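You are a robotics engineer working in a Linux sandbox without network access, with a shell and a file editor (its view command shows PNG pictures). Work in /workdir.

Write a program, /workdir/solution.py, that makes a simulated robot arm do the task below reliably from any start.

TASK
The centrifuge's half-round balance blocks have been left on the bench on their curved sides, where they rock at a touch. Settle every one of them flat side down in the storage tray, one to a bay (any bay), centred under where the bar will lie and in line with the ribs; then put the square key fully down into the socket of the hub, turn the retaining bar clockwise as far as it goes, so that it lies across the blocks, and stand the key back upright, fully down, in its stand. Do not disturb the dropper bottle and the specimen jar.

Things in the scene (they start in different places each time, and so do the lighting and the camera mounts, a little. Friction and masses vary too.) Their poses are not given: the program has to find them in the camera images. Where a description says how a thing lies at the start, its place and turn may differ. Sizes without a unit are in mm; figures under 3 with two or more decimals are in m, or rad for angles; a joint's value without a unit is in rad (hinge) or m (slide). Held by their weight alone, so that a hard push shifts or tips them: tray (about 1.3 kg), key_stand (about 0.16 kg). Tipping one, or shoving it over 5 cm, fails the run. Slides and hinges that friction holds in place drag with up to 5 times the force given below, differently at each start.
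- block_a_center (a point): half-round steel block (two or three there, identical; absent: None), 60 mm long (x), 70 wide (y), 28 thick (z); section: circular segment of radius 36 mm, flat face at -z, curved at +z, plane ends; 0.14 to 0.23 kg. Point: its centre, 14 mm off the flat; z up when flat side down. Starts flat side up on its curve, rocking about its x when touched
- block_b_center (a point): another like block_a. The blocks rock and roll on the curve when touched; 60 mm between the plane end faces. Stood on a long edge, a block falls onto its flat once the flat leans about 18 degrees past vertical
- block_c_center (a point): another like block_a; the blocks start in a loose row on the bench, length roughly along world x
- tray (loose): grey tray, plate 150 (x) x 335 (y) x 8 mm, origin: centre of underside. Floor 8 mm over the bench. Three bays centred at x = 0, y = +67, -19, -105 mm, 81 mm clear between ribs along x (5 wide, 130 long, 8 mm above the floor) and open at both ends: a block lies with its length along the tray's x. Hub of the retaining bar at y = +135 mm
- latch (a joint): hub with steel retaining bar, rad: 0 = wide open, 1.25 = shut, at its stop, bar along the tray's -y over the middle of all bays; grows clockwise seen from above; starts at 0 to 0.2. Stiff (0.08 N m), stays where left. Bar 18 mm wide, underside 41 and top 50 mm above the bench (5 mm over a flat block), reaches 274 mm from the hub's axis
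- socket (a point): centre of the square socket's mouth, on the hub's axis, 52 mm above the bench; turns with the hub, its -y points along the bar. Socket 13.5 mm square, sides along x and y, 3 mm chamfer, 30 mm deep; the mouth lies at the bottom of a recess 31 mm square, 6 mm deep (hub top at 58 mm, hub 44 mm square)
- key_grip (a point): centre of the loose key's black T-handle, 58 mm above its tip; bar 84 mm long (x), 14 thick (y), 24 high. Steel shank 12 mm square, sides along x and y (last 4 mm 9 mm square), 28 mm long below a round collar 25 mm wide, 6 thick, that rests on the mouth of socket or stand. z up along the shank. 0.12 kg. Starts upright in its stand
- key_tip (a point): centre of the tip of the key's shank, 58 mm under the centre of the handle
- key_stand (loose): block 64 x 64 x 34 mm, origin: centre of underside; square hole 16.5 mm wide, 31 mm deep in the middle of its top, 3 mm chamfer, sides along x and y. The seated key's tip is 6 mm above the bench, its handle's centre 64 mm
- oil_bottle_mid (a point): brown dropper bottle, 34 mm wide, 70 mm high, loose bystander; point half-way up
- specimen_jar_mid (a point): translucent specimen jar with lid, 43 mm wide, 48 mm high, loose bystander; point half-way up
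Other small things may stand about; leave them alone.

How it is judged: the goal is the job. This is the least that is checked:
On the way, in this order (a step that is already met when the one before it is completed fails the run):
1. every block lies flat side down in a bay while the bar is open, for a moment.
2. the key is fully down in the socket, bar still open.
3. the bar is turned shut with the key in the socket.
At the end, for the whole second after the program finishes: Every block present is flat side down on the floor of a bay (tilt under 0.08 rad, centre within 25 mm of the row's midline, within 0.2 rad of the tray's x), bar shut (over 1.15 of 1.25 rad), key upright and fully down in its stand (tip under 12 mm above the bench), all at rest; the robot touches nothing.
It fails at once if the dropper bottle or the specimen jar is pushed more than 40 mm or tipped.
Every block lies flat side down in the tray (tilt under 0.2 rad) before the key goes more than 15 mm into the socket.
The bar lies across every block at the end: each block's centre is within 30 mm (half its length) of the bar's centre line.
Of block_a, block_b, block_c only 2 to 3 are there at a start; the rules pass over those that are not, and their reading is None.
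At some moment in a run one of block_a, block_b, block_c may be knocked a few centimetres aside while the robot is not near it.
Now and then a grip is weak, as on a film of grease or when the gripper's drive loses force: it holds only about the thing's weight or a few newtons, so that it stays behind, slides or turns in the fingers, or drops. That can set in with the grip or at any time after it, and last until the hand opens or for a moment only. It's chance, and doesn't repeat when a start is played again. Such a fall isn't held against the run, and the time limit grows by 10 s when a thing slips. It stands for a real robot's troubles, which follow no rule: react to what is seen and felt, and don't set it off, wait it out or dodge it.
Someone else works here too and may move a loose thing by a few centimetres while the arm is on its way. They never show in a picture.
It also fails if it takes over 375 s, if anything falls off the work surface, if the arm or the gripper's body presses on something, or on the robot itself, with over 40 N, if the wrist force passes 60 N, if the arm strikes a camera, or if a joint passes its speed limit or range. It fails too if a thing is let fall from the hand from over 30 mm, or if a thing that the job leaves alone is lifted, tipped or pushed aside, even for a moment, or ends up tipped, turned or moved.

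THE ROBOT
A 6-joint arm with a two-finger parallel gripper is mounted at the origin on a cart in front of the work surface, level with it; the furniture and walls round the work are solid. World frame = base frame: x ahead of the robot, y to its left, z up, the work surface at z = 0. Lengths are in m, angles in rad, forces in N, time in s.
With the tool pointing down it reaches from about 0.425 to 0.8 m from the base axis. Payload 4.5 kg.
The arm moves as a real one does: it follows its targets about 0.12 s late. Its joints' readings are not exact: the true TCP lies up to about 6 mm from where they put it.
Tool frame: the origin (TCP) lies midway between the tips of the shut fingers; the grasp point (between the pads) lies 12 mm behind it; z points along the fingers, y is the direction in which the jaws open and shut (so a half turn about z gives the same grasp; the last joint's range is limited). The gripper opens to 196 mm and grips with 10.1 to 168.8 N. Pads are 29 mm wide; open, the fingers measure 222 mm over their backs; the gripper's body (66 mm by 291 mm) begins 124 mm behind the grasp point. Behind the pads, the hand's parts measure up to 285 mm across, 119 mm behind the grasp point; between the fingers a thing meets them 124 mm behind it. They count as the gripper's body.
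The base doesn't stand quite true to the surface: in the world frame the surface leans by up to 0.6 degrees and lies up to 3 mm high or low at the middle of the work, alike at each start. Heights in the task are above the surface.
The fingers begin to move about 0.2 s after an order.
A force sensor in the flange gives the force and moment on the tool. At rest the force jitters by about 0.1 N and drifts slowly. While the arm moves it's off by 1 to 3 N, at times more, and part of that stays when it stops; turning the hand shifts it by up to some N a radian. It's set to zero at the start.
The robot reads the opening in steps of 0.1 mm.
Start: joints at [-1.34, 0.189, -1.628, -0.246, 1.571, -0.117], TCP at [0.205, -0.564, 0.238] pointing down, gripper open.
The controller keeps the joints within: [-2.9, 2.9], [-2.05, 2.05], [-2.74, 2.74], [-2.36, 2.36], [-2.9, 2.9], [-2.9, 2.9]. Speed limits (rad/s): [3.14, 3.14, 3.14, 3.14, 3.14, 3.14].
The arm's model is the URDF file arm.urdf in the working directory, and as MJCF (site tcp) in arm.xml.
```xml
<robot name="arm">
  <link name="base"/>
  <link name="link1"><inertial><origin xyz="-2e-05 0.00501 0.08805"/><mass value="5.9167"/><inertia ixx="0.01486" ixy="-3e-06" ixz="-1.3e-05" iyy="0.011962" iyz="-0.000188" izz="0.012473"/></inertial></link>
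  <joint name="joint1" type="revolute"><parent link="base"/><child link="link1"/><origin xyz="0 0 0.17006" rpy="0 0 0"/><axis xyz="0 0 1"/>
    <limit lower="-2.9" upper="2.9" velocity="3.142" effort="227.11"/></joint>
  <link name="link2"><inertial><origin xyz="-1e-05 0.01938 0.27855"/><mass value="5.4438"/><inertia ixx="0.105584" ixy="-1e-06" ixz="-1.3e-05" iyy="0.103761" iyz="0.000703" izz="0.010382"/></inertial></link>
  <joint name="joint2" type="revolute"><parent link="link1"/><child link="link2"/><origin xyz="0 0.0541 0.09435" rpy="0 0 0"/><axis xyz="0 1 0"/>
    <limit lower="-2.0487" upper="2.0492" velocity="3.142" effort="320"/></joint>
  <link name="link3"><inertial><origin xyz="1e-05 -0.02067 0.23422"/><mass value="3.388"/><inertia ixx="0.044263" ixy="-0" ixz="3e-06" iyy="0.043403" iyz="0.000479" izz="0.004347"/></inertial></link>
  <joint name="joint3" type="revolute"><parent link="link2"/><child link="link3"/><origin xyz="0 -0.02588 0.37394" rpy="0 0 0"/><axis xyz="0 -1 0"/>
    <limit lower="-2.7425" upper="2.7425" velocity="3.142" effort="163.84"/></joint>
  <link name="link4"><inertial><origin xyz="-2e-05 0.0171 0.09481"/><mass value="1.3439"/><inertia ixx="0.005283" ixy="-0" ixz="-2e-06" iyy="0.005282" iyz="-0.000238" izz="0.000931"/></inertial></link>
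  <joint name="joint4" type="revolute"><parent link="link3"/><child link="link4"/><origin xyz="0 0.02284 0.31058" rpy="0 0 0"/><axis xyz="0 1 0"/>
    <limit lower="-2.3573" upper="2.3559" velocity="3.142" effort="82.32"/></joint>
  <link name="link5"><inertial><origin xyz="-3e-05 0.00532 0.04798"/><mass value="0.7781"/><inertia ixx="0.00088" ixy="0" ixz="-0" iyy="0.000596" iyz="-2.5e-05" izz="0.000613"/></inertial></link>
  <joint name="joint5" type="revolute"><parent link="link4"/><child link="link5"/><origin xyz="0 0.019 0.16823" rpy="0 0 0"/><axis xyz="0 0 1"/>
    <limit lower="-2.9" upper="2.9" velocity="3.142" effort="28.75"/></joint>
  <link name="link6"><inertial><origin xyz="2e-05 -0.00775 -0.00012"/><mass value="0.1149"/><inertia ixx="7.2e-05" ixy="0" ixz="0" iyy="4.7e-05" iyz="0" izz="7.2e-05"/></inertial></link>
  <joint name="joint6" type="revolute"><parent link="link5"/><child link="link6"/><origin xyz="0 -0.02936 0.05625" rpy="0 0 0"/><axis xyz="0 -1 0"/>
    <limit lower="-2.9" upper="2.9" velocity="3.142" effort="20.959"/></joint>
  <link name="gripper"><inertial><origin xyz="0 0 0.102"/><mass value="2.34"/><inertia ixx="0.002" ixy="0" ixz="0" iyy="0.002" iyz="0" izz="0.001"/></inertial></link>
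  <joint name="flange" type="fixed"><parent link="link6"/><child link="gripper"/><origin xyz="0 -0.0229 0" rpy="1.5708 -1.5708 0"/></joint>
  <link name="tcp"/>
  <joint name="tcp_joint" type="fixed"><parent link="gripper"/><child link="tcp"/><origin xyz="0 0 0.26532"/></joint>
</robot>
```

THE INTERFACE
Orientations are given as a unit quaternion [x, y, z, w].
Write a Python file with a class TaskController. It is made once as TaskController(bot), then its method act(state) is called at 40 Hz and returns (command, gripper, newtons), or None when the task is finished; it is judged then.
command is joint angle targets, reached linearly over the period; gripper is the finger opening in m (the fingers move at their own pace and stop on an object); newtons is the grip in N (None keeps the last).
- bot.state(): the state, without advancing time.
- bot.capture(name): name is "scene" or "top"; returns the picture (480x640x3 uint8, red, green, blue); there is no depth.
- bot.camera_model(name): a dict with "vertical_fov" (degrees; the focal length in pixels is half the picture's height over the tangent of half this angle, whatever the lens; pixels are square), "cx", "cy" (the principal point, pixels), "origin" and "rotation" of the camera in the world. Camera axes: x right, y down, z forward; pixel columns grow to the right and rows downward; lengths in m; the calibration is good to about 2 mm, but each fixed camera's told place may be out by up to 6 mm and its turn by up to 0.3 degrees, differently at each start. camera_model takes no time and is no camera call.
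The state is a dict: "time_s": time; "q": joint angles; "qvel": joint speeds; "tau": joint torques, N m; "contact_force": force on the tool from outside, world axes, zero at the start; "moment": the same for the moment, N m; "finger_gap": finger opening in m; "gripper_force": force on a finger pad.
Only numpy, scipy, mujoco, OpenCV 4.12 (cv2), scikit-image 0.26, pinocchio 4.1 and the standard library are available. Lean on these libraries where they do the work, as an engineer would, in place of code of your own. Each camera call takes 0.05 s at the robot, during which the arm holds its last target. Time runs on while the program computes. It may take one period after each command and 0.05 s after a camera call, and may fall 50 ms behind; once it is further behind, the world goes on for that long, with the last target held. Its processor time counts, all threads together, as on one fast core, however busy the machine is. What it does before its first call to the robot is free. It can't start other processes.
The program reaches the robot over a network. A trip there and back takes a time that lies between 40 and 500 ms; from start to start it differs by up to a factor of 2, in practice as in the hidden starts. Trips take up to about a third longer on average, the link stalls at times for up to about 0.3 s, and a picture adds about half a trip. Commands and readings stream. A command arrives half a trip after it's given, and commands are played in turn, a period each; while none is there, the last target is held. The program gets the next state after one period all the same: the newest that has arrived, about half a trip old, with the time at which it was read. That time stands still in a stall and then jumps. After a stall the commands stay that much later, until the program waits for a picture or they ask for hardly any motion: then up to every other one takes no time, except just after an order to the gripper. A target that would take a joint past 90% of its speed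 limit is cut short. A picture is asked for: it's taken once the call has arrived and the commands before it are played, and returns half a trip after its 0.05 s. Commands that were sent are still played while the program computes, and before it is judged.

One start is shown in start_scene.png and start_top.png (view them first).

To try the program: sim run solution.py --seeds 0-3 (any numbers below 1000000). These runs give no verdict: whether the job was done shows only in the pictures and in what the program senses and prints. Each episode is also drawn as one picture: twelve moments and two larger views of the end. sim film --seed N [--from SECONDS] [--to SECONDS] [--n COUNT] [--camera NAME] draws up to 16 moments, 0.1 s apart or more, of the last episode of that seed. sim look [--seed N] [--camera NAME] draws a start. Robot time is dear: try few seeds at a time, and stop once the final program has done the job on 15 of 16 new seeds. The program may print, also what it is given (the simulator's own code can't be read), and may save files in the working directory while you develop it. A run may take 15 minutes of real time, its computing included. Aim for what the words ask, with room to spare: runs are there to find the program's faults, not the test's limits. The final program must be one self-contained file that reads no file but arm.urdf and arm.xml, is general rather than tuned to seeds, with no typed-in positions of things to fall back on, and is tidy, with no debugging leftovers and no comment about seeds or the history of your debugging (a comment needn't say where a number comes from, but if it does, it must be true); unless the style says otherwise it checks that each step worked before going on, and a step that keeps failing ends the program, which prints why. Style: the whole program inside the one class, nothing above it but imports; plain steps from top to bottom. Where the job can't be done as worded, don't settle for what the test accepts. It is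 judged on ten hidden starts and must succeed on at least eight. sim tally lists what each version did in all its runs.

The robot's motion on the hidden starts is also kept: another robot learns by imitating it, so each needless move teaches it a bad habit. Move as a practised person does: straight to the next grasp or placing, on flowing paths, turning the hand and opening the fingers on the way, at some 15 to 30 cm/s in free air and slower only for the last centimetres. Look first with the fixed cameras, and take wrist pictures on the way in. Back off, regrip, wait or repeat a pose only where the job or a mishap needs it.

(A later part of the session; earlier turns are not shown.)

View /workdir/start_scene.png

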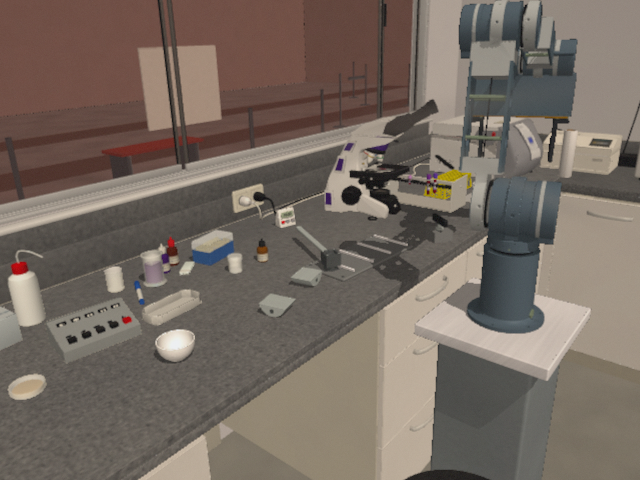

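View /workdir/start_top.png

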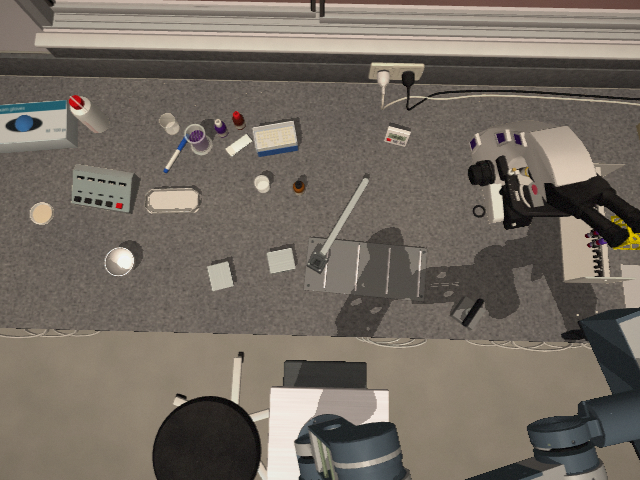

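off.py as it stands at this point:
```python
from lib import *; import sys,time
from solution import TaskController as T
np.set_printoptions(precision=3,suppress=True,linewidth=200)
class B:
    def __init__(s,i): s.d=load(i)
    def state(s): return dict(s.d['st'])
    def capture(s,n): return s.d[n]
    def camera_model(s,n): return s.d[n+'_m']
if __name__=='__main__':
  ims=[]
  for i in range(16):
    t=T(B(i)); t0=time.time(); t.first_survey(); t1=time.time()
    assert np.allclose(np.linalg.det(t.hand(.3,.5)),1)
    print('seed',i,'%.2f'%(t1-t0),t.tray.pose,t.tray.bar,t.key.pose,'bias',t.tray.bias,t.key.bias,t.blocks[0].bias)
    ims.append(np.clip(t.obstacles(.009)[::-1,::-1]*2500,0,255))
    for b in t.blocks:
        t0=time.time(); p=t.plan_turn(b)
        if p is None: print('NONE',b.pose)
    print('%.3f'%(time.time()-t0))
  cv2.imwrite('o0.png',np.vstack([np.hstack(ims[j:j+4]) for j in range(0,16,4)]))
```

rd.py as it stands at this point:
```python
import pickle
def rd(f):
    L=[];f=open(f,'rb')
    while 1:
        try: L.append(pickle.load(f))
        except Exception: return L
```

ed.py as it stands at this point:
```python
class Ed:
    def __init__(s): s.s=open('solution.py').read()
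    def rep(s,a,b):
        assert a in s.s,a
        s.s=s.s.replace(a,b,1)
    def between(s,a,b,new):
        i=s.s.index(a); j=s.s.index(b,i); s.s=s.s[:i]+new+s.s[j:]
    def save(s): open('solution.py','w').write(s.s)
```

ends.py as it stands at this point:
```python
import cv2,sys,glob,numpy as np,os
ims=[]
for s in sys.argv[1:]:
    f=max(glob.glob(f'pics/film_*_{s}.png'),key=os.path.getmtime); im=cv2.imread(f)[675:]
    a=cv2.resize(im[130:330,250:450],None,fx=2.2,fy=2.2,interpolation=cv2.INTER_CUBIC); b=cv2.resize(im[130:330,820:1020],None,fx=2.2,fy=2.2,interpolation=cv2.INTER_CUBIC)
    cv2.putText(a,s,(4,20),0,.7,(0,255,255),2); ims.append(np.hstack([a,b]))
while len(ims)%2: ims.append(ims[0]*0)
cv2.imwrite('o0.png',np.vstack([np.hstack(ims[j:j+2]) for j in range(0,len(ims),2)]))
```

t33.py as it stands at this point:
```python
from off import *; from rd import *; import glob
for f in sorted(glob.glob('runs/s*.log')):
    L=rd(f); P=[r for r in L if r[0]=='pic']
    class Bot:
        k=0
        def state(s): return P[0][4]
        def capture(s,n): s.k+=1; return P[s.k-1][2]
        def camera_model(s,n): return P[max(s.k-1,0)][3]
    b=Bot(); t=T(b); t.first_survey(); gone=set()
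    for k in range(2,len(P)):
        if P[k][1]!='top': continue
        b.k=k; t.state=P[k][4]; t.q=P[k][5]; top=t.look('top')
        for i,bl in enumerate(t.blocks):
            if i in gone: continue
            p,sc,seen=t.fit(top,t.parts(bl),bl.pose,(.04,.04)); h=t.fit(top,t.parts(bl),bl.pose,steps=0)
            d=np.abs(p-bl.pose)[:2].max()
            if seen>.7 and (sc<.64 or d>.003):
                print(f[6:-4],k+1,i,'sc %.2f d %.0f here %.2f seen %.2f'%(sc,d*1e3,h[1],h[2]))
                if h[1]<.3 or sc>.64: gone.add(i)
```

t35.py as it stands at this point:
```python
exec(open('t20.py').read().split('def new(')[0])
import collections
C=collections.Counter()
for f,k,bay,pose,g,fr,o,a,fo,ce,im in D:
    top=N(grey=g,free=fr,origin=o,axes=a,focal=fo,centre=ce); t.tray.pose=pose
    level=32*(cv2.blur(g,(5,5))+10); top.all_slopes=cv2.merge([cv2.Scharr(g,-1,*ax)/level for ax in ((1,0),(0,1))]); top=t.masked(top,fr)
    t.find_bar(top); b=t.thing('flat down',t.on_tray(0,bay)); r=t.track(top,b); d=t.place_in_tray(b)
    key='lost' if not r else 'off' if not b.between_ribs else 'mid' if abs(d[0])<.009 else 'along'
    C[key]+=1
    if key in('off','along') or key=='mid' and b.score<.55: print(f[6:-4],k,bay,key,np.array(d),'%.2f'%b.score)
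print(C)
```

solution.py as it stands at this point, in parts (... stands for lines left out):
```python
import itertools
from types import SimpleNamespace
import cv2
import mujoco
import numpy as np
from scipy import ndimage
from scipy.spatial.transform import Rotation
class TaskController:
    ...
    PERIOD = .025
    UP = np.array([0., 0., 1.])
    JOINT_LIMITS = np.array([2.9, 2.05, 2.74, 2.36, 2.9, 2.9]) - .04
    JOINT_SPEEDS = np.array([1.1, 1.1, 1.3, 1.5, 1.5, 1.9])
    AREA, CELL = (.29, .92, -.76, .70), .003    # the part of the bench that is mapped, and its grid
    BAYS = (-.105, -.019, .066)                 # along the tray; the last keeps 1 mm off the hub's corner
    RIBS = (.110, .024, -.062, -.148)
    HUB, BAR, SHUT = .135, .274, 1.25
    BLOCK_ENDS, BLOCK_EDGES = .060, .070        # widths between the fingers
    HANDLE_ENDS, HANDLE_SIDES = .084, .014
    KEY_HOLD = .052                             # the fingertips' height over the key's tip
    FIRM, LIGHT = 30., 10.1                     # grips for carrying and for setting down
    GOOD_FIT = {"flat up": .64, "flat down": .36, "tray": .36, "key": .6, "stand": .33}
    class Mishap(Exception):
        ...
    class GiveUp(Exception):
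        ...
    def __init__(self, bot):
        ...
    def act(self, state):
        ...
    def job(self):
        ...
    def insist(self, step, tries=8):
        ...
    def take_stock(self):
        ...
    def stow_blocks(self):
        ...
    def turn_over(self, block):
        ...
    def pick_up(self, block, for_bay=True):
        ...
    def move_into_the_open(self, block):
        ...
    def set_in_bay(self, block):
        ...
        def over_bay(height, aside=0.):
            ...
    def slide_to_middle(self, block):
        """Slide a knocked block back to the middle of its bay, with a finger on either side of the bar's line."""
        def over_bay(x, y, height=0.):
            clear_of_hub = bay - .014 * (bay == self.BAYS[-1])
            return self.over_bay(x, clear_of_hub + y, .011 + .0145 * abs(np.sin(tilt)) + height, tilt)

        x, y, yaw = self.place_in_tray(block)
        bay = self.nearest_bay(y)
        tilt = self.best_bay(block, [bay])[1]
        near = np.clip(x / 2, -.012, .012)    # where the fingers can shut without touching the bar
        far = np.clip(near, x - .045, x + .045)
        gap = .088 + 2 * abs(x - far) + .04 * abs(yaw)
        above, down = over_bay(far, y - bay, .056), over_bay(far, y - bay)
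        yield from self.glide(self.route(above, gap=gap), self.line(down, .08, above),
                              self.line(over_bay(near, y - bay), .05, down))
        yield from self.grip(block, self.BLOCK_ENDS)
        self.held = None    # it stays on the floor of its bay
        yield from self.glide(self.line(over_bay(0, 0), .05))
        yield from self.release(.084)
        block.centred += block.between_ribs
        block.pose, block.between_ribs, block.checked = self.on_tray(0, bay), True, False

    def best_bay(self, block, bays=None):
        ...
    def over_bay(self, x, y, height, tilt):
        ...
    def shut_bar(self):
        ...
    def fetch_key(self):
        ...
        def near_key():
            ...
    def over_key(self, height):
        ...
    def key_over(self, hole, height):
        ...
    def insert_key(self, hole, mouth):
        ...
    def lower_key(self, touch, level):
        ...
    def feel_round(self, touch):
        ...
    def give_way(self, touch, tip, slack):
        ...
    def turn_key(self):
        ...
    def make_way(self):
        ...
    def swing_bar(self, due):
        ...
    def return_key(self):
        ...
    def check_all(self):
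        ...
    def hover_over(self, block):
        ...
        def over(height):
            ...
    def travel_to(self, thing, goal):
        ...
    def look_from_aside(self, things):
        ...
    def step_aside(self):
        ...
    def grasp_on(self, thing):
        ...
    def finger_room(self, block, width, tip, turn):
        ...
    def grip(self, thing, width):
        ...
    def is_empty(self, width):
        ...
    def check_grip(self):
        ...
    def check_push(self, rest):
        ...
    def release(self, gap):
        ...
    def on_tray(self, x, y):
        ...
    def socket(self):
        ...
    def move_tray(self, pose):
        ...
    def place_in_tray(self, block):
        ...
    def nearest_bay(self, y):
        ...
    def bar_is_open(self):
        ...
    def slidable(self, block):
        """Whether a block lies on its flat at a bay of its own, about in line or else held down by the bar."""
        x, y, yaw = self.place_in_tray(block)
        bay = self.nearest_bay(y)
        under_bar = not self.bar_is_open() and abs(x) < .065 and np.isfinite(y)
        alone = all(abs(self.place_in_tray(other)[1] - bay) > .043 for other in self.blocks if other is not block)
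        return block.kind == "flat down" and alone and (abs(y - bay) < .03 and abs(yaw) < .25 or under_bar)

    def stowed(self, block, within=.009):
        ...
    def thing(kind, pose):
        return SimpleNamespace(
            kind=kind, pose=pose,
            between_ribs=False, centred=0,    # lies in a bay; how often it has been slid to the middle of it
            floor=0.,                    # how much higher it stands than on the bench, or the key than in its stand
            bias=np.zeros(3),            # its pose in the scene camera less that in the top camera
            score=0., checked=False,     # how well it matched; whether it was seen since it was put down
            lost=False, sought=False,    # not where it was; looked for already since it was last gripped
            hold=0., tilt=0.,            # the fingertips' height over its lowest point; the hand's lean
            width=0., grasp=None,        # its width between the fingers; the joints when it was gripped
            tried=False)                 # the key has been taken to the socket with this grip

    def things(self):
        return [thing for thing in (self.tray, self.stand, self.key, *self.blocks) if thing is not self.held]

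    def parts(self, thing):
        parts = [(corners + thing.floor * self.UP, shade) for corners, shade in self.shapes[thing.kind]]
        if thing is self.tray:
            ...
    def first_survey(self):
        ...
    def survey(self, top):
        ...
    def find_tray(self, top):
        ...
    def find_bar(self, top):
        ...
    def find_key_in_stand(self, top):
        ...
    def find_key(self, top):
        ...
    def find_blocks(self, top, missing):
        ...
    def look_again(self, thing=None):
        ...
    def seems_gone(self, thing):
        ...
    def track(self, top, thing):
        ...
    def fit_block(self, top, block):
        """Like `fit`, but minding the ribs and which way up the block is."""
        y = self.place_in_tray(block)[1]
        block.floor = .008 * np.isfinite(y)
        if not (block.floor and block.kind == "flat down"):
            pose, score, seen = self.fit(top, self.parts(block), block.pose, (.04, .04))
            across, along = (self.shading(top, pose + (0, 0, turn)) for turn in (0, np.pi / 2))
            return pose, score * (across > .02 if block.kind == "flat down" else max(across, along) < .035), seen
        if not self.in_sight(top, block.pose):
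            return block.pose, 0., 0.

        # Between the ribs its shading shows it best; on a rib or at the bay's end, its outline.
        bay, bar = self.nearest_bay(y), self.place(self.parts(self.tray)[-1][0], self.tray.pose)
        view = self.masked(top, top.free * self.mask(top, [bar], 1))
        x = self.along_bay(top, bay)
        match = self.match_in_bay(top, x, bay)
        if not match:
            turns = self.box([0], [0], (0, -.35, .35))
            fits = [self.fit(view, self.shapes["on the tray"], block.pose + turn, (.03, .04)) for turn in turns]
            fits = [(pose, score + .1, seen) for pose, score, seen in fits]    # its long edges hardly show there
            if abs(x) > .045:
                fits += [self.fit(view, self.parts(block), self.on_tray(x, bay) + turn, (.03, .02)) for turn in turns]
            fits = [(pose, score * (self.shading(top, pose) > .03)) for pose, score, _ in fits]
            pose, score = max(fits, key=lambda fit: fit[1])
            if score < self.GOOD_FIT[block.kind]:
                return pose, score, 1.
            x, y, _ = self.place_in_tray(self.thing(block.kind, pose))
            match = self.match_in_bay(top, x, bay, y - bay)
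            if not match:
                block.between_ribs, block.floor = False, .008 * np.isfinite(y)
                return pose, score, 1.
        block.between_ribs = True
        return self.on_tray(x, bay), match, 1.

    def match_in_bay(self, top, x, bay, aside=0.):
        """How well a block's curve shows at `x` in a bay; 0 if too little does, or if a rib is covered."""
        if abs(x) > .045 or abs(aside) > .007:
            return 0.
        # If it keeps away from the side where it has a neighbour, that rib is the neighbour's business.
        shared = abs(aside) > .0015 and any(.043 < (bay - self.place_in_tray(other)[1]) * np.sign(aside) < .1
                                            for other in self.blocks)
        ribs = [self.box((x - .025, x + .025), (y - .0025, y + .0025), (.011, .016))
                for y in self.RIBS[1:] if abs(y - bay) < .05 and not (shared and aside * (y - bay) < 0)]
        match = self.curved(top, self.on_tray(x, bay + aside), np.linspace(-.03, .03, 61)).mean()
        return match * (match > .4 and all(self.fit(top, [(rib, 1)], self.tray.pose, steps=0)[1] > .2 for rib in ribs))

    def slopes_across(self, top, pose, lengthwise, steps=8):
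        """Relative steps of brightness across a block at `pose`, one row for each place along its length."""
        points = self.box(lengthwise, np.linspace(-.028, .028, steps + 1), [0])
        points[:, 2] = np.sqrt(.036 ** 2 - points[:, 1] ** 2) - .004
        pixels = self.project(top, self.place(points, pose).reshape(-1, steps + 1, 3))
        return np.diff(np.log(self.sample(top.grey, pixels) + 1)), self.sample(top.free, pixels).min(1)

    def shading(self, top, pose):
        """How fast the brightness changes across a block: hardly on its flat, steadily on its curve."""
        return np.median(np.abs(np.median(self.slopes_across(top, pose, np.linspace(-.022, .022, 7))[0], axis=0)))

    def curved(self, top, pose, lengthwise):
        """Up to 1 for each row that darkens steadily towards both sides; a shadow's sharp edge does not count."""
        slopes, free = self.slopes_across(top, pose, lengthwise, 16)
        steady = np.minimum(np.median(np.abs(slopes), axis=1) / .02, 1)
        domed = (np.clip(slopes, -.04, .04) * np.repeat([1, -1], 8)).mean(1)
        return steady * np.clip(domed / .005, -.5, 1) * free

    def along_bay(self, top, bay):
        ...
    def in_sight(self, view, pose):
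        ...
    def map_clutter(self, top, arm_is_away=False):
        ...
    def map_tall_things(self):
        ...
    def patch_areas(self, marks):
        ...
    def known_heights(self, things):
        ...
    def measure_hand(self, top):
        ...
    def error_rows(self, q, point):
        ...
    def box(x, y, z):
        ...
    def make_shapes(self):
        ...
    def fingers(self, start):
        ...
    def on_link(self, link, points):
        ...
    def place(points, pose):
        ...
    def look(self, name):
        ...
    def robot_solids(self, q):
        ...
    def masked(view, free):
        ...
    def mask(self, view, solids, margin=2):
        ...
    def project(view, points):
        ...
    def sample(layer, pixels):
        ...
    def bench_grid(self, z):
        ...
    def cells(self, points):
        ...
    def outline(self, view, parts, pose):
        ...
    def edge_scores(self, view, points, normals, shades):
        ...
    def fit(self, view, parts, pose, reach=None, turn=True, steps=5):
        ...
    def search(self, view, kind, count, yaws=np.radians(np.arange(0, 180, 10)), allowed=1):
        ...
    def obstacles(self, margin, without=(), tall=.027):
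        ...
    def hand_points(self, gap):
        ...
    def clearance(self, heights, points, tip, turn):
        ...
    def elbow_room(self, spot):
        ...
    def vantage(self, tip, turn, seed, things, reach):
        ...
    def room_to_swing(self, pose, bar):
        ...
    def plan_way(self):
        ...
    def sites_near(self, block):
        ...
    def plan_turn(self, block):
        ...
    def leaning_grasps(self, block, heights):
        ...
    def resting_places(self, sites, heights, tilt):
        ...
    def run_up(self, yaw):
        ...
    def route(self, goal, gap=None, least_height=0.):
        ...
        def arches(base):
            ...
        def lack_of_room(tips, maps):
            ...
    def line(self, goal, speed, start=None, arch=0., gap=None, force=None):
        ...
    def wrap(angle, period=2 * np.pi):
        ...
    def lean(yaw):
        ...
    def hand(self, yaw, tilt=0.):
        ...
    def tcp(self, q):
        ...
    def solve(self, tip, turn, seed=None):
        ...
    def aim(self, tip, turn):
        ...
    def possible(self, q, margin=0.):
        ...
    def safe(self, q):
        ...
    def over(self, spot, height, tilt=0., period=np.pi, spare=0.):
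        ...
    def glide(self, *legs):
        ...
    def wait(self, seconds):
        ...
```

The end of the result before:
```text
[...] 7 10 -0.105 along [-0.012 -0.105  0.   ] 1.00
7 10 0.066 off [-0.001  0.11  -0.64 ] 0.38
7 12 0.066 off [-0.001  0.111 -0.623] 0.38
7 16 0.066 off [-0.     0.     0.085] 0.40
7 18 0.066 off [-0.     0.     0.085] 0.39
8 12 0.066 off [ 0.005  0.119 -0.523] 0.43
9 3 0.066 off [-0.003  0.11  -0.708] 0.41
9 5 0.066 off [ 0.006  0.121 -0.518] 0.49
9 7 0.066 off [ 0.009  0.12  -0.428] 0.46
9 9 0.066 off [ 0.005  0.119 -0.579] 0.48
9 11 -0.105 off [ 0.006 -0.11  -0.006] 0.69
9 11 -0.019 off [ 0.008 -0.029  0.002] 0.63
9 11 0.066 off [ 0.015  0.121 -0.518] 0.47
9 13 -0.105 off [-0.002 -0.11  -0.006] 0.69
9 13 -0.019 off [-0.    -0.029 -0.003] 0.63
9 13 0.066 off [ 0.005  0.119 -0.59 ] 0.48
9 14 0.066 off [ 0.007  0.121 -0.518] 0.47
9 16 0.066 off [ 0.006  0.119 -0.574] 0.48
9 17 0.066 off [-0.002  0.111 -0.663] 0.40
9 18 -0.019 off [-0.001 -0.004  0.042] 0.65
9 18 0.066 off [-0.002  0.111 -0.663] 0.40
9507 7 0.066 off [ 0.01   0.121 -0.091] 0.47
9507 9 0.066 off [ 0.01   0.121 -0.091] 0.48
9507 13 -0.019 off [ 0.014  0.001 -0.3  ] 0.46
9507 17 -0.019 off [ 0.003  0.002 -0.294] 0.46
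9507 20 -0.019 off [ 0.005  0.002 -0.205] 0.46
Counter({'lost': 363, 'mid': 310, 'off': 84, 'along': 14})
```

```bash
cd /workdir && sed -i "s/'%.2f'%b.score)/'%.2f %.2f'%(b.score,t.curved(top,b.pose,np.linspace(-.03,.03,61)).mean()))/" t35.py && python3 t35.py | grep off | sort -k1,1 | awk '{print $NF, $0}' | sort -n | awk '$1>0.12' | cut -d' ' -f2-; cat > t36.py <<'E'
from off import *; from rd import *; import glob
Dn=[]
for f in sorted(glob.glob('runs/s*.log')):
    L=rd(f); P=[r for r in L if r[0]=='pic']
    class Bot:
        k=0
        def state(s): return P[0][4]
        def capture(s,n): s.k+=1; return P[s.k-1][2]
        def camera_model(s,n): return P[max(s.k-1,0)][3]
    b=Bot(); t=T(b); t.first_survey()
    for k in range(2,len(P)):
        if P[k][1]!='top' or abs(t.tcp(P[k][5])[1][2,2])>.6 or P[k][6]<.09: continue
        b.k=k; t.state=P[k][4]; t.q=P[k][5]; top=t.look('top'); tip,R=t.tcp(t.q)
        if tip[2]>.04: continue
        p,sc,seen=t.fit(top,t.shapes['flat down'],np.r_[tip[:2],np.arctan2(R[1,1],R[0,1])],(.04,.04))
        Dn.append((t.curved(top,p,np.linspace(-.03,.03,61)).mean(),t.shading(top,p),sc,seen,f,k+1))
print(len(Dn))
for u in sorted(Dn)[:10]: print(np.array(u[:4]),u[4:])
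E
python3 t36.py
```

```text
507 5 0.066 off [0.011 0.118 0.088] 0.43 0.15
420 13 0.066 off [ 0.009  0.11  -0.317] 0.38 0.26
513 6 0.066 off [ 0.003  0.113 -0.568] 0.37 0.26
304 14 0.066 off [-0.001  0.001  0.105] 0.47 0.28
304 12 0.066 off [-0.001  0.001  0.099] 0.47 0.32
501 5 0.066 off [-0.048  0.098  0.001] 0.38 0.32
9 3 0.066 off [-0.003  0.11  -0.708] 0.41 0.35
509 15 0.066 off [-0.005  0.109 -0.69 ] 0.37 0.36
7 9 0.066 off [-0.001  0.11  -0.64 ] 0.38 0.36
7 5 0.066 off [-0.     0.111 -0.629] 0.37 0.38
7 8 0.066 off [-0.     0.111 -0.623] 0.37 0.38
509 6 0.066 off [-0.004  0.109 -0.657] 0.36 0.39
7 12 0.066 off [-0.001  0.111 -0.623] 0.38 0.40
7 10 0.066 off [-0.001  0.11  -0.64 ] 0.38 0.41
9 18 0.066 off [-0.002  0.111 -0.663] 0.40 0.44
9 17 0.066 off [-0.002  0.111 -0.663] 0.40 0.46
507 7 0.066 off [ 0.011  0.121 -0.08 ] 0.48 0.52
501 15 0.066 off [-0.011  0.097  0.145] 0.36 0.53
7 18 0.066 off [-0.     0.     0.085] 0.39 0.53
7 16 0.066 off [-0.     0.     0.085] 0.40 0.55
9507 7 0.066 off [ 0.01   0.121 -0.091] 0.47 0.55
513 19 0.066 off [ 0.011  0.111 -0.221] 0.41 0.57
513 21 0.066 off [ 0.011  0.111 -0.205] 0.41 0.59
9507 9 0.066 off [ 0.01   0.121 -0.091] 0.48 0.61
11 3 0.066 off [0.009 0.112 0.173] 0.41 0.64
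3 19 -0.019 off [-0.001  0.001 -0.011] 0.58 0.72
3 15 -0.105 off [-0.001 -0.092  0.024] 0.61 0.75
511 20 0.066 off [-0.012  0.027  0.05 ] 0.39 0.86
3 12 -0.019 off [-0.084 -0.007 -0.411] 0.47 0.90
9 11 -0.019 off [ 0.008 -0.029  0.002] 0.63 0.93
9 13 -0.019 off [-0.    -0.029 -0.003] 0.63 0.94
507 15 -0.105 off [ 0.    -0.093 -0.022] 0.51 0.95
3 16 -0.019 off [-0.086    inf -0.339] 0.44 0.96
3 10 -0.019 off [-0.064 -0.023 -0.028] 0.51 0.98
507 10 -0.019 off [ 0.014  0.001 -0.3  ] 0.46 0.98
9 18 -0.019 off [-0.001 -0.004  0.042] 0.65 0.98
9507 13 -0.019 off [ 0.014  0.001 -0.3  ] 0.46 0.98
9507 17 -0.019 off [ 0.003  0.002 -0.294] 0.46 0.98
12 7 -0.105 off [ 0.06  -0.099  0.03 ] 0.61 0.99
12 8 -0.105 off [ 0.06  -0.099  0.022] 0.61 0.99
508 7 -0.105 off [-0.    -0.114  0.022] 0.47 0.99
508 8 -0.105 off [-0.    -0.114  0.022] 0.47 0.99
9 11 -0.105 off [ 0.006 -0.11  -0.006] 0.69 0.99
9 13 -0.105 off [-0.002 -0.11  -0.006] 0.69 0.99
0 14 -0.019 off [-0.067 -0.016  0.056] 0.57 1.00
0 16 -0.019 off [-0.067 -0.016  0.049] 0.57 1.00
3 10 -0.105 off [-0.001 -0.092  0.033] 0.62 1.00
3 12 -0.105 off [-0.002 -0.092  0.017] 0.63 1.00
3 13 -0.019 off [-0.082 -0.007 -0.378] 0.45 1.00
3 15 -0.019 off [-0.082 -0.007 -0.383] 0.45 1.00
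3 17 -0.019 off [-0.081 -0.007 -0.383] 0.45 1.00
3 7 -0.105 off [-0.002 -0.092  0.033] 0.62 1.00
507 15 -0.019 off [-0.001 -0.016  0.   ] 0.72 1.00
9507 20 -0.019 off [ 0.005  0.002 -0.205] 0.46 1.00
Counter({'lost': 363, 'mid': 310, 'off': 84, 'along': 14})
66
[0.467 0.017 0.232 0.875] ('runs/s13.log', 5)
[0.861 0.095 0.524 0.8  ] ('runs/s9.log', 12)
[0.881 0.07  0.597 0.855] ('runs/s13.log', 16)
[0.882 0.082 0.607 0.873] ('runs/s11.log', 7)
[0.892 0.084 0.655 0.823] ('runs/s513.log', 14)
[0.91  0.071 0.474 0.875] ('runs/s202.log', 9)
[0.912 0.1   0.69  0.869] ('runs/s2.log', 8)
[0.929 0.103 0.676 0.871] ('runs/s2.log', 4)
[0.938 0.097 0.532 0.903] ('runs/s9.log', 9)
[0.939 0.088 0.593 0.919] ('runs/s12.log', 8)
```

```bash
cd /workdir && cat > e50.py <<'E'
from ed import Ed
e=Ed()
e.rep('''            across, along = (self.shading(top, pose + (0, 0, turn)) for turn in (0, np.pi / 2))
            return pose, score * (across > .02 if block.kind == "flat down" else max(across, along) < .035), seen
''','''            right_way_up = self.curved(top, pose).mean() > .5 if block.kind == "flat down" else self.even(top, pose)
            return pose, score * right_way_up, seen
''')
e.rep('''        bay, bar = self.nearest_bay(y), self.place(self.parts(self.tray)[-1][0], self.tray.pose)
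        view = self.masked(top, top.free * self.mask(top, [bar], 1))
''','''        bay = self.nearest_bay(y)
''')
e.rep('''            turns = self.box([0], [0], (0, -.35, .35))
''','''            bar = self.place(self.parts(self.tray)[-1][0], self.tray.pose)
            view = self.masked(top, top.free * self.mask(top, [bar], 1))
            turns = self.box([0], [0], (0, -.35, .35))
''')
e.rep("score * (self.shading(top, pose) > .03))","score * (self.curved(top, pose).mean() > .65))")
e.rep("self.on_tray(x, bay + aside), np.linspace(-.03, .03, 61)).mean()","self.on_tray(x, bay + aside)).mean()")
e.between("    def shading(","    def curved(",'''    def even(self, top, pose):
        """Whether the brightness hardly changes across a block or along it, as on its flat."""
        rows = np.linspace(-.022, .022, 7)
        slopes = [self.slopes_across(top, pose + (0, 0, turn), rows, 8)[0] for turn in (0, np.pi / 2)]
        return np.median(np.abs(np.median(slopes, axis=1)), axis=1).max() < .035

''')
e.rep("def curved(self, top, pose, lengthwise):","def curved(self, top, pose, lengthwise=np.linspace(-.03, .03, 61)):")
e.rep("lengthwise, steps=8):","lengthwise, steps):")
e.between("            kind=kind, pose=pose,\n","    def things(",'''            kind=kind, pose=pose,
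            floor=0.,                    # how much higher it stands than on the bench, or the key than in its stand
            between_ribs=False,          # it lies on the floor of a bay
            centred=0,                   # how often it has been slid along its bay to the middle
            bias=np.zeros(3),            # its pose in the scene camera less that in the top camera
            score=0., checked=False,     # how well it matched; whether it was seen since it was put down
            lost=False, sought=False,    # not where it was; looked for already since it was last gripped
            hold=0., tilt=0.,            # the fingertips' height over its lowest point; the hand's lean
            width=0., grasp=None,        # its width between the fingers; the joints when it was gripped
            tried=False)                 # the key has been taken to the socket with this grip

''')
e.save()
E
python3 e50.py; awk 'length>120' solution.py; grep -n "self.shading" solution.py; python3 t35.py | grep -v "^Counter" | awk '{print $1,$2,$3,$4,$(NF-1),$NF}' | grep "0.066"; python3 t35.py | tail -1; sim run solution.py --seeds 513,516-518 2>&1 | grep -v drawn; python3 ends.py 513 516 517 518
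```

View /workdir/o0.png

```text
11 9 0.066 along 1.00 1.00
11 11 0.066 along 1.00 1.00
400 22 0.066 along 0.71 0.71
501 3 0.066 along 0.43 0.43
501 6 0.066 along 0.46 0.46
511 20 0.066 off 0.39 0.86
Counter({'lost': 418, 'mid': 310, 'off': 29, 'along': 14})
seed 513: ran (67.67 s, 0.82 s of it while the program computed)
  peaks (forces smoothed over 0.04 s; joint_speed as a share of its limit): {'wrist_N': 19.45, 'joint_speed': 0.6}; upsets: ['tray was moved 31 mm at 14.2 s']
  printed:
    stow_blocks: the flat up is not seen where it was
    Something stands in the bar's way: drawing the hub aside by 28 mm.
    Done: the blocks are under the bar and the key is in its stand.
seed 516: ran (74.43 s, 1.55 s of it while the program computed)
  peaks (forces smoothed over 0.04 s; joint_speed as a share of its limit): {'wrist_N': 21.39, 'joint_speed': 0.48}; upsets: ['tray was moved 31 mm at 4.0 s']
  printed:
    stow_blocks: the flat up is not seen where it was
    stow_blocks: the block did not fall onto its flat
    Done: the blocks are under the bar and the key is in its stand.
seed 517: ran (67.38 s, 0.68 s of it while the program computed)
  peaks (forces smoothed over 0.04 s; joint_speed as a share of its limit): {'wrist_N': 25.5, 'joint_speed': 0.48}; upsets: ['tray was moved 17 mm at 14.6 s', 'block_c knocked at 20.4 s']
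  printed:
    Done: the blocks are under the bar and the key is in its stand.
seed 518: ran (79.38 s, 0.73 s of it while the program computed)
  peaks (forces smoothed over 0.04 s; joint_speed as a share of its limit): {'wrist_N': 22.96, 'joint_speed': 0.59}; upsets: ['tray was moved 17 mm at 3.1 s', 'block_a knocked at 26.1 s']
  printed:
    Something stands in the bar's way: drawing the hub aside by 28 mm.
    return_key: the stand is not seen where it was
    Done: the blocks are under the bar and the key is in its stand.
4 run
```

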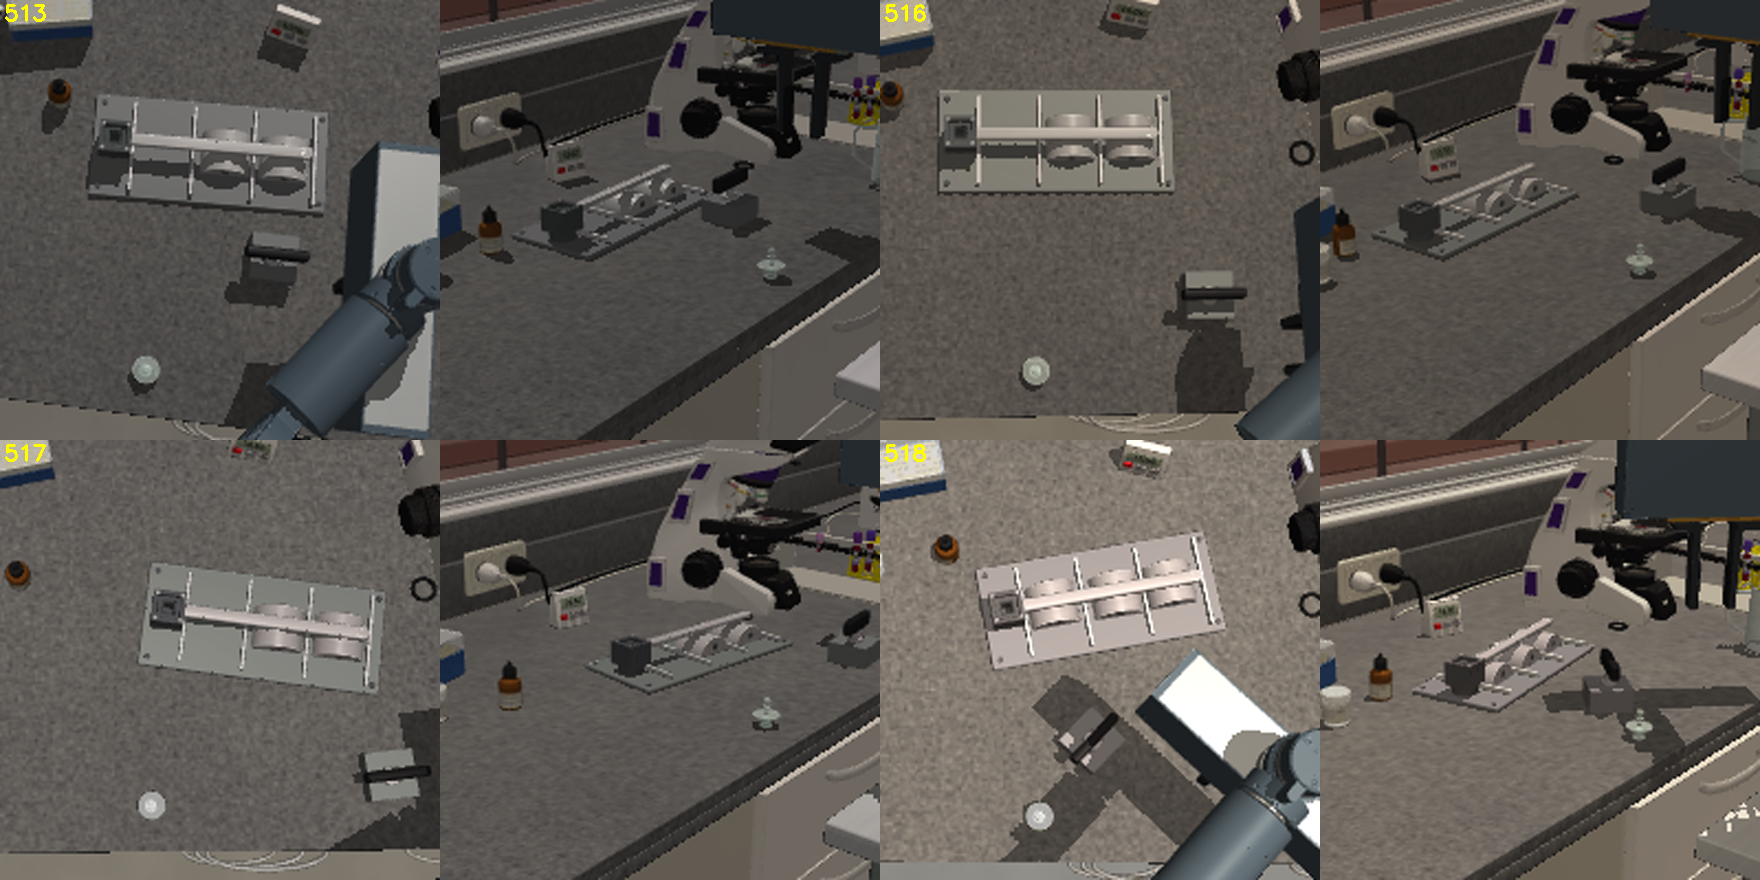

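```bash
cd /workdir && cp solution.py v_val.py; sim run solution.py --seeds 519-522 2>&1 | grep -v drawn; python3 ends.py 519 520 521 522
```

View /workdir/o0.png

```text
seed 519: ran (92.82 s, 1.47 s of it while the program computed)
  peaks (forces smoothed over 0.04 s; joint_speed as a share of its limit): {'wrist_N': 26.33, 'joint_speed': 0.6}; upsets: ['block_b knocked at 40.8 s']
  printed:
    shut_bar: the bar's stop was not felt
    check_all: something is not seen where it should be
    Done: the blocks are under the bar and the key is in its stand.
seed 520: ran (82.53 s, 0.89 s of it while the program computed)
  peaks (forces smoothed over 0.04 s; joint_speed as a share of its limit): {'wrist_N': 23.3, 'joint_speed': 0.6}
  printed:
    Something stands in the bar's way: drawing the hub aside by 21 mm.
    Done: the blocks are under the bar and the key is in its stand.
seed 521: ran (75.08 s, 1.0 s of it while the program computed)
  peaks (forces smoothed over 0.04 s; joint_speed as a share of its limit): {'wrist_N': 21.21, 'joint_speed': 0.6}; upsets: ['block_c knocked at 51.6 s']
  printed:
    Something stands in the bar's way: drawing the hub aside by 14 mm.
    Done: the blocks are under the bar and the key is in its stand.
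seed 522: ran (78.89 s, 1.15 s of it while the program computed)
  peaks (forces smoothed over 0.04 s; joint_speed as a share of its limit): {'wrist_N': 20.8, 'joint_speed': 0.6}
  printed:
    stow_blocks: the flat up slipped out of the fingers
    Done: the blocks are under the bar and the key is in its stand.
4 run
```

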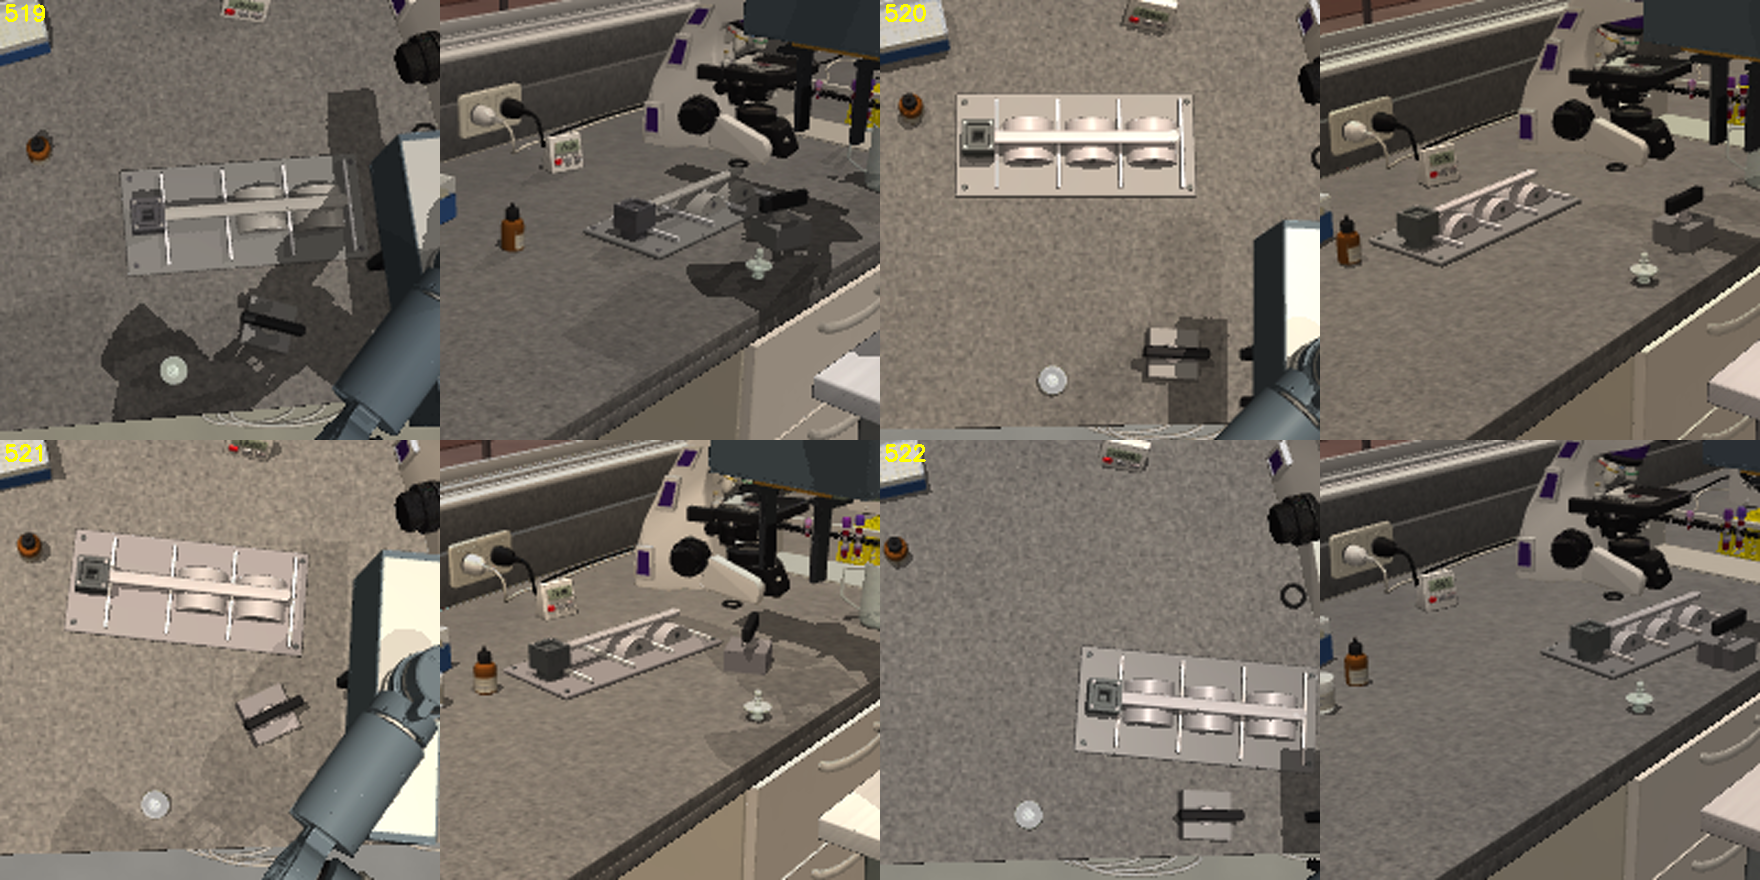

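```bash
cd /workdir && sim run solution.py --seeds 523-526 2>&1 | grep -v drawn; python3 ends.py 523 524 525 526
```

View /workdir/o0.png

```text
seed 523: ran (63.94 s, 0.68 s of it while the program computed)
  peaks (forces smoothed over 0.04 s; joint_speed as a share of its limit): {'wrist_N': 26.24, 'joint_speed': 0.54}; upsets: ['block_c knocked at 29.3 s']
  printed:
    return_key: the stand is not seen where it was
    Done: the blocks are under the bar and the key is in its stand.
seed 524: ran (75.17 s, 0.72 s of it while the program computed)
  peaks (forces smoothed over 0.04 s; joint_speed as a share of its limit): {'wrist_N': 24.21, 'joint_speed': 0.59}; upsets: ['block_b knocked at 65.3 s']
  printed:
    Done: the blocks are under the bar and the key is in its stand.
seed 525: ran (66.03 s, 0.63 s of it while the program computed)
  peaks (forces smoothed over 0.04 s; joint_speed as a share of its limit): {'wrist_N': 20.96, 'joint_speed': 0.6}
  printed:
    Done: the blocks are under the bar and the key is in its stand.
seed 526: ran (75.93 s, 0.79 s of it while the program computed)
  peaks (forces smoothed over 0.04 s; joint_speed as a share of its limit): {'wrist_N': 23.97, 'joint_speed': 0.6}; upsets: ['tray was moved 27 mm at 13.1 s']
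  printed:
    return_key: the stand is not seen where it was
    Done: the blocks are under the bar and the key is in its stand.
4 run
```

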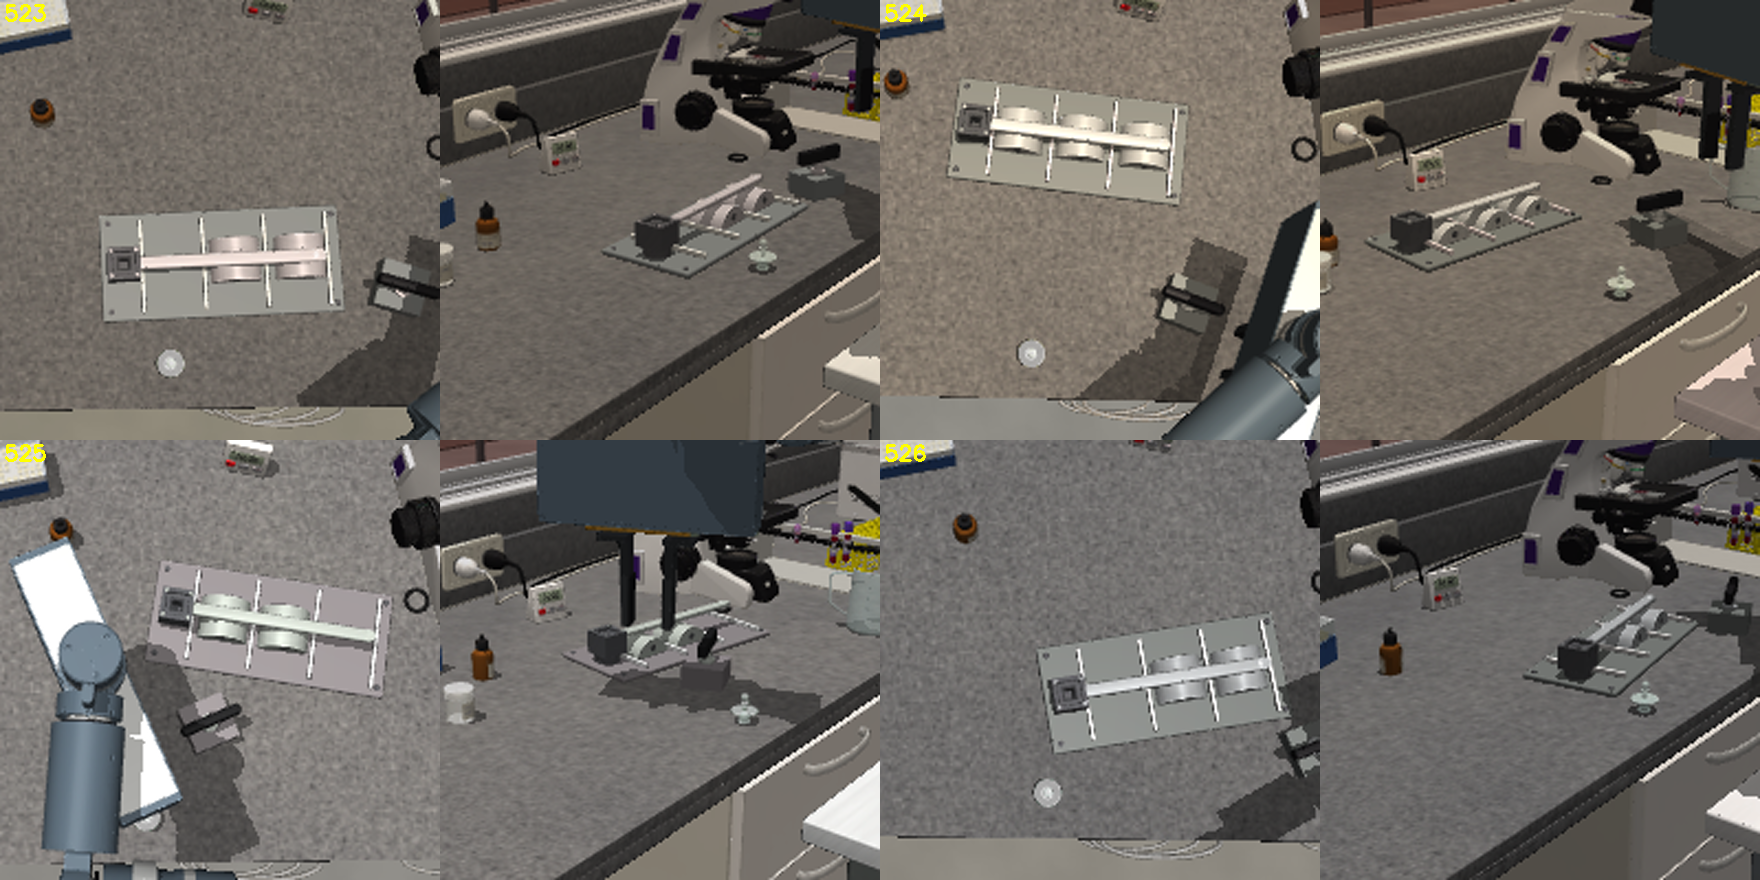

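```bash
cd /workdir && cat > t37.py <<'E'
from off import *; from rd import *; import glob
for f in sorted(glob.glob('runs/s*.log')):
    L=rd(f); P=[r for r in L if r[0]=='pic']
    class Bot:
        k=0
        def state(s): return P[0][4]
        def capture(s,n): s.k+=1; return P[s.k-1][2]
        def camera_model(s,n): return P[max(s.k-1,0)][3]
    b=Bot(); t=T(b); t.first_survey()
    for k in range(3,len(P)):
        if P[k][1]!='scene': continue
        t.state=P[k][4]; t.q=P[k][5]; tip=t.tcp(t.q)[0]; g=P[k][6]
        c=[(np.hypot(*(tip-x.pose)[:2]),i,x) for i,x in enumerate([t.stand if g<.02 else t.key,*t.blocks])]; d,_,x=min(c)
        if d>.08 or x.kind=='flat up' and tip[2]>.09: continue
        t.held=t.key if x is t.stand else None; t.key.width=.014; t.key.hold=.052
        b.k=k-1; top=t.look('top'); a=t.fit(top,t.parts(x),x.pose,(.04,.04))
        b.k=k; sc=t.look('scene'); parts=t.parts(x)[:1 if x is t.stand else None]; e=x.pose+x.bias
        here=t.fit(sc,parts,e,steps=1)[1]; p,s,seen=t.fit(sc,parts,e,(.045,.045)); dd=np.hypot(*(p-e)[:2])
        print(x.kind.replace(' ','_'),f[6:-4],k+1,'here %.2f best %.2f d %2.0f seen %.2f | top %.2f seen %.2f d %.0f'%(here,s,dd*1e3,seen,a[1],a[2],1e3*np.hypot(*(a[0]-x.pose)[:2])),'ALARM' if seen>.4 and s>here+.05 and dd>.01 or x is not t.stand and (seen<.15 or here<.25) else '')
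E
python3 t37.py | sort -s -k1,1 | awk '$1!="key" || /ALARM/'; grep -h "upsets" /tmp/bash_jobs.*/*/stdout 2>/dev/null | grep -o "'[a-z_]* was moved[^']*'" | sed 's/ [0-9]* mm//' | awk '{print $1, int($5/10)*10}' | sort | uniq -c
```

```text
flat_up 0 7 here 0.68 best 0.68 d  0 seen 1.00 | top 0.00 seen 0.00 d 0 
flat_up 12 4 here 0.73 best 0.73 d  0 seen 1.00 | top 0.77 seen 0.50 d 0 
flat_up 13 4 here 0.70 best 0.70 d  1 seen 1.00 | top 0.76 seen 0.58 d 0 
flat_up 13 15 here 0.72 best 0.72 d  1 seen 0.86 | top 0.74 seen 0.57 d 0 
flat_up 202 4 here 0.63 best 0.63 d  0 seen 1.00 | top 0.72 seen 0.58 d 1 
flat_up 202 8 here 0.71 best 0.71 d  0 seen 1.00 | top 0.69 seen 0.71 d 0 
flat_up 400 10 here 0.62 best 0.62 d  0 seen 0.82 | top 0.00 seen 0.00 d 0 
flat_up 420 7 here 0.69 best 0.69 d  1 seen 0.82 | top 0.72 seen 0.48 d 0 
flat_up 501 7 here 0.10 best 0.60 d 63 seen 0.79 | top 0.00 seen 0.00 d 0 ALARM
flat_up 509 7 here 0.13 best 0.25 d 54 seen 1.00 | top 0.00 seen 0.00 d 0 ALARM
flat_up 513 10 here 0.43 best 0.43 d  3 seen 0.73 | top 0.51 seen 0.26 d 2 
flat_up 513 13 here 0.21 best 0.30 d 45 seen 1.00 | top 0.00 seen 0.00 d 0 ALARM
flat_up 6 4 here 0.68 best 0.68 d  0 seen 0.76 | top 0.73 seen 0.52 d 0 
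flat_up 6 8 here 0.37 best 0.37 d  0 seen 0.63 | top 0.00 seen 0.00 d 0 
flat_up 7 7 here 0.69 best 0.69 d  1 seen 0.92 | top 0.73 seen 0.73 d 0 
flat_up 9 4 here 0.56 best 0.56 d  2 seen 0.86 | top 0.00 seen 0.00 d 0 
key 11 16 here 0.00 best 0.00 d  0 seen 0.00 | top 0.00 seen 0.00 d 0 ALARM
key 11 19 here 0.00 best 0.00 d  0 seen 0.00 | top 0.00 seen 0.00 d 0 ALARM
key 11 22 here 0.00 best 0.00 d  0 seen 0.00 | top 0.00 seen 0.00 d 0 ALARM
key 420 14 here 0.29 best 0.35 d 36 seen 1.00 | top 0.00 seen 0.00 d 18 ALARM
key 511 17 here 0.12 best 0.23 d 29 seen 0.87 | top 0.00 seen 0.00 d 0 ALARM
stand 0 15 here 0.31 best 0.30 d 40 seen 1.00 | top 0.00 seen 0.00 d 0 
stand 10 21 here 0.41 best 0.41 d  4 seen 0.71 | top 0.00 seen 0.00 d 0 
stand 103 18 here 0.54 best 0.54 d  2 seen 0.52 | top 0.60 seen 0.42 d 2 
stand 12 17 here 0.58 best 0.58 d  6 seen 0.61 | top 0.00 seen 0.00 d 0 
stand 13 23 here 0.37 best 0.37 d  2 seen 0.60 | top 0.00 seen 0.00 d 0 
stand 14 14 here 0.48 best 0.50 d 11 seen 0.86 | top 0.00 seen 0.00 d 0 
stand 2 15 here 0.42 best 0.43 d  3 seen 0.68 | top 0.60 seen 0.30 d 1 
stand 200 16 here 0.30 best 0.30 d  0 seen 0.66 | top 0.00 seen 0.00 d 0 
stand 202 19 here 0.35 best 0.35 d  1 seen 0.71 | top 0.00 seen 0.00 d 0 
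stand 3 14 here 0.50 best 0.50 d  5 seen 0.76 | top 0.45 seen 0.30 d 27 
stand 304 13 here 0.41 best 0.39 d  9 seen 0.66 | top 0.00 seen 0.00 d 0 
stand 306 18 here 0.51 best 0.51 d  6 seen 0.64 | top 0.00 seen 0.00 d 0 
stand 4 16 here 0.50 best 0.50 d  4 seen 0.79 | top 0.00 seen 0.00 d 0 
stand 400 21 here 0.30 best 0.33 d 36 seen 0.84 | top 0.66 seen 0.20 d 1 
stand 5 14 here 0.61 best 0.61 d  1 seen 0.72 | top 0.61 seen 0.16 d 2 
stand 501 16 here 0.32 best 0.29 d 30 seen 0.93 | top 0.73 seen 0.15 d 8 
stand 508 18 here 0.42 best 0.44 d  7 seen 0.67 | top 0.00 seen 0.00 d 0 
stand 509 22 here 0.47 best 0.46 d  1 seen 0.70 | top 0.49 seen 0.16 d 6 
stand 511 15 here 0.57 best 0.57 d  9 seen 0.79 | top 0.00 seen 0.00 d 6 
stand 511 21 here 0.57 best 0.58 d  9 seen 0.79 | top 0.00 seen 0.00 d 16 
stand 513 20 here 0.50 best 0.50 d  7 seen 0.76 | top 0.00 seen 0.00 d 0 
stand 6 20 here 0.42 best 0.45 d 31 seen 0.84 | top 0.00 seen 0.00 d 0 
stand 7 17 here 0.41 best 0.41 d  9 seen 0.71 | top 0.00 seen 0.00 d 0 
stand 8 17 here 0.47 best 0.46 d  8 seen 0.64 | top 0.00 seen 0.00 d 2 
stand 9 27 here 0.50 best 0.50 d  3 seen 0.71 | top 0.00 seen 0.00 d 0
```

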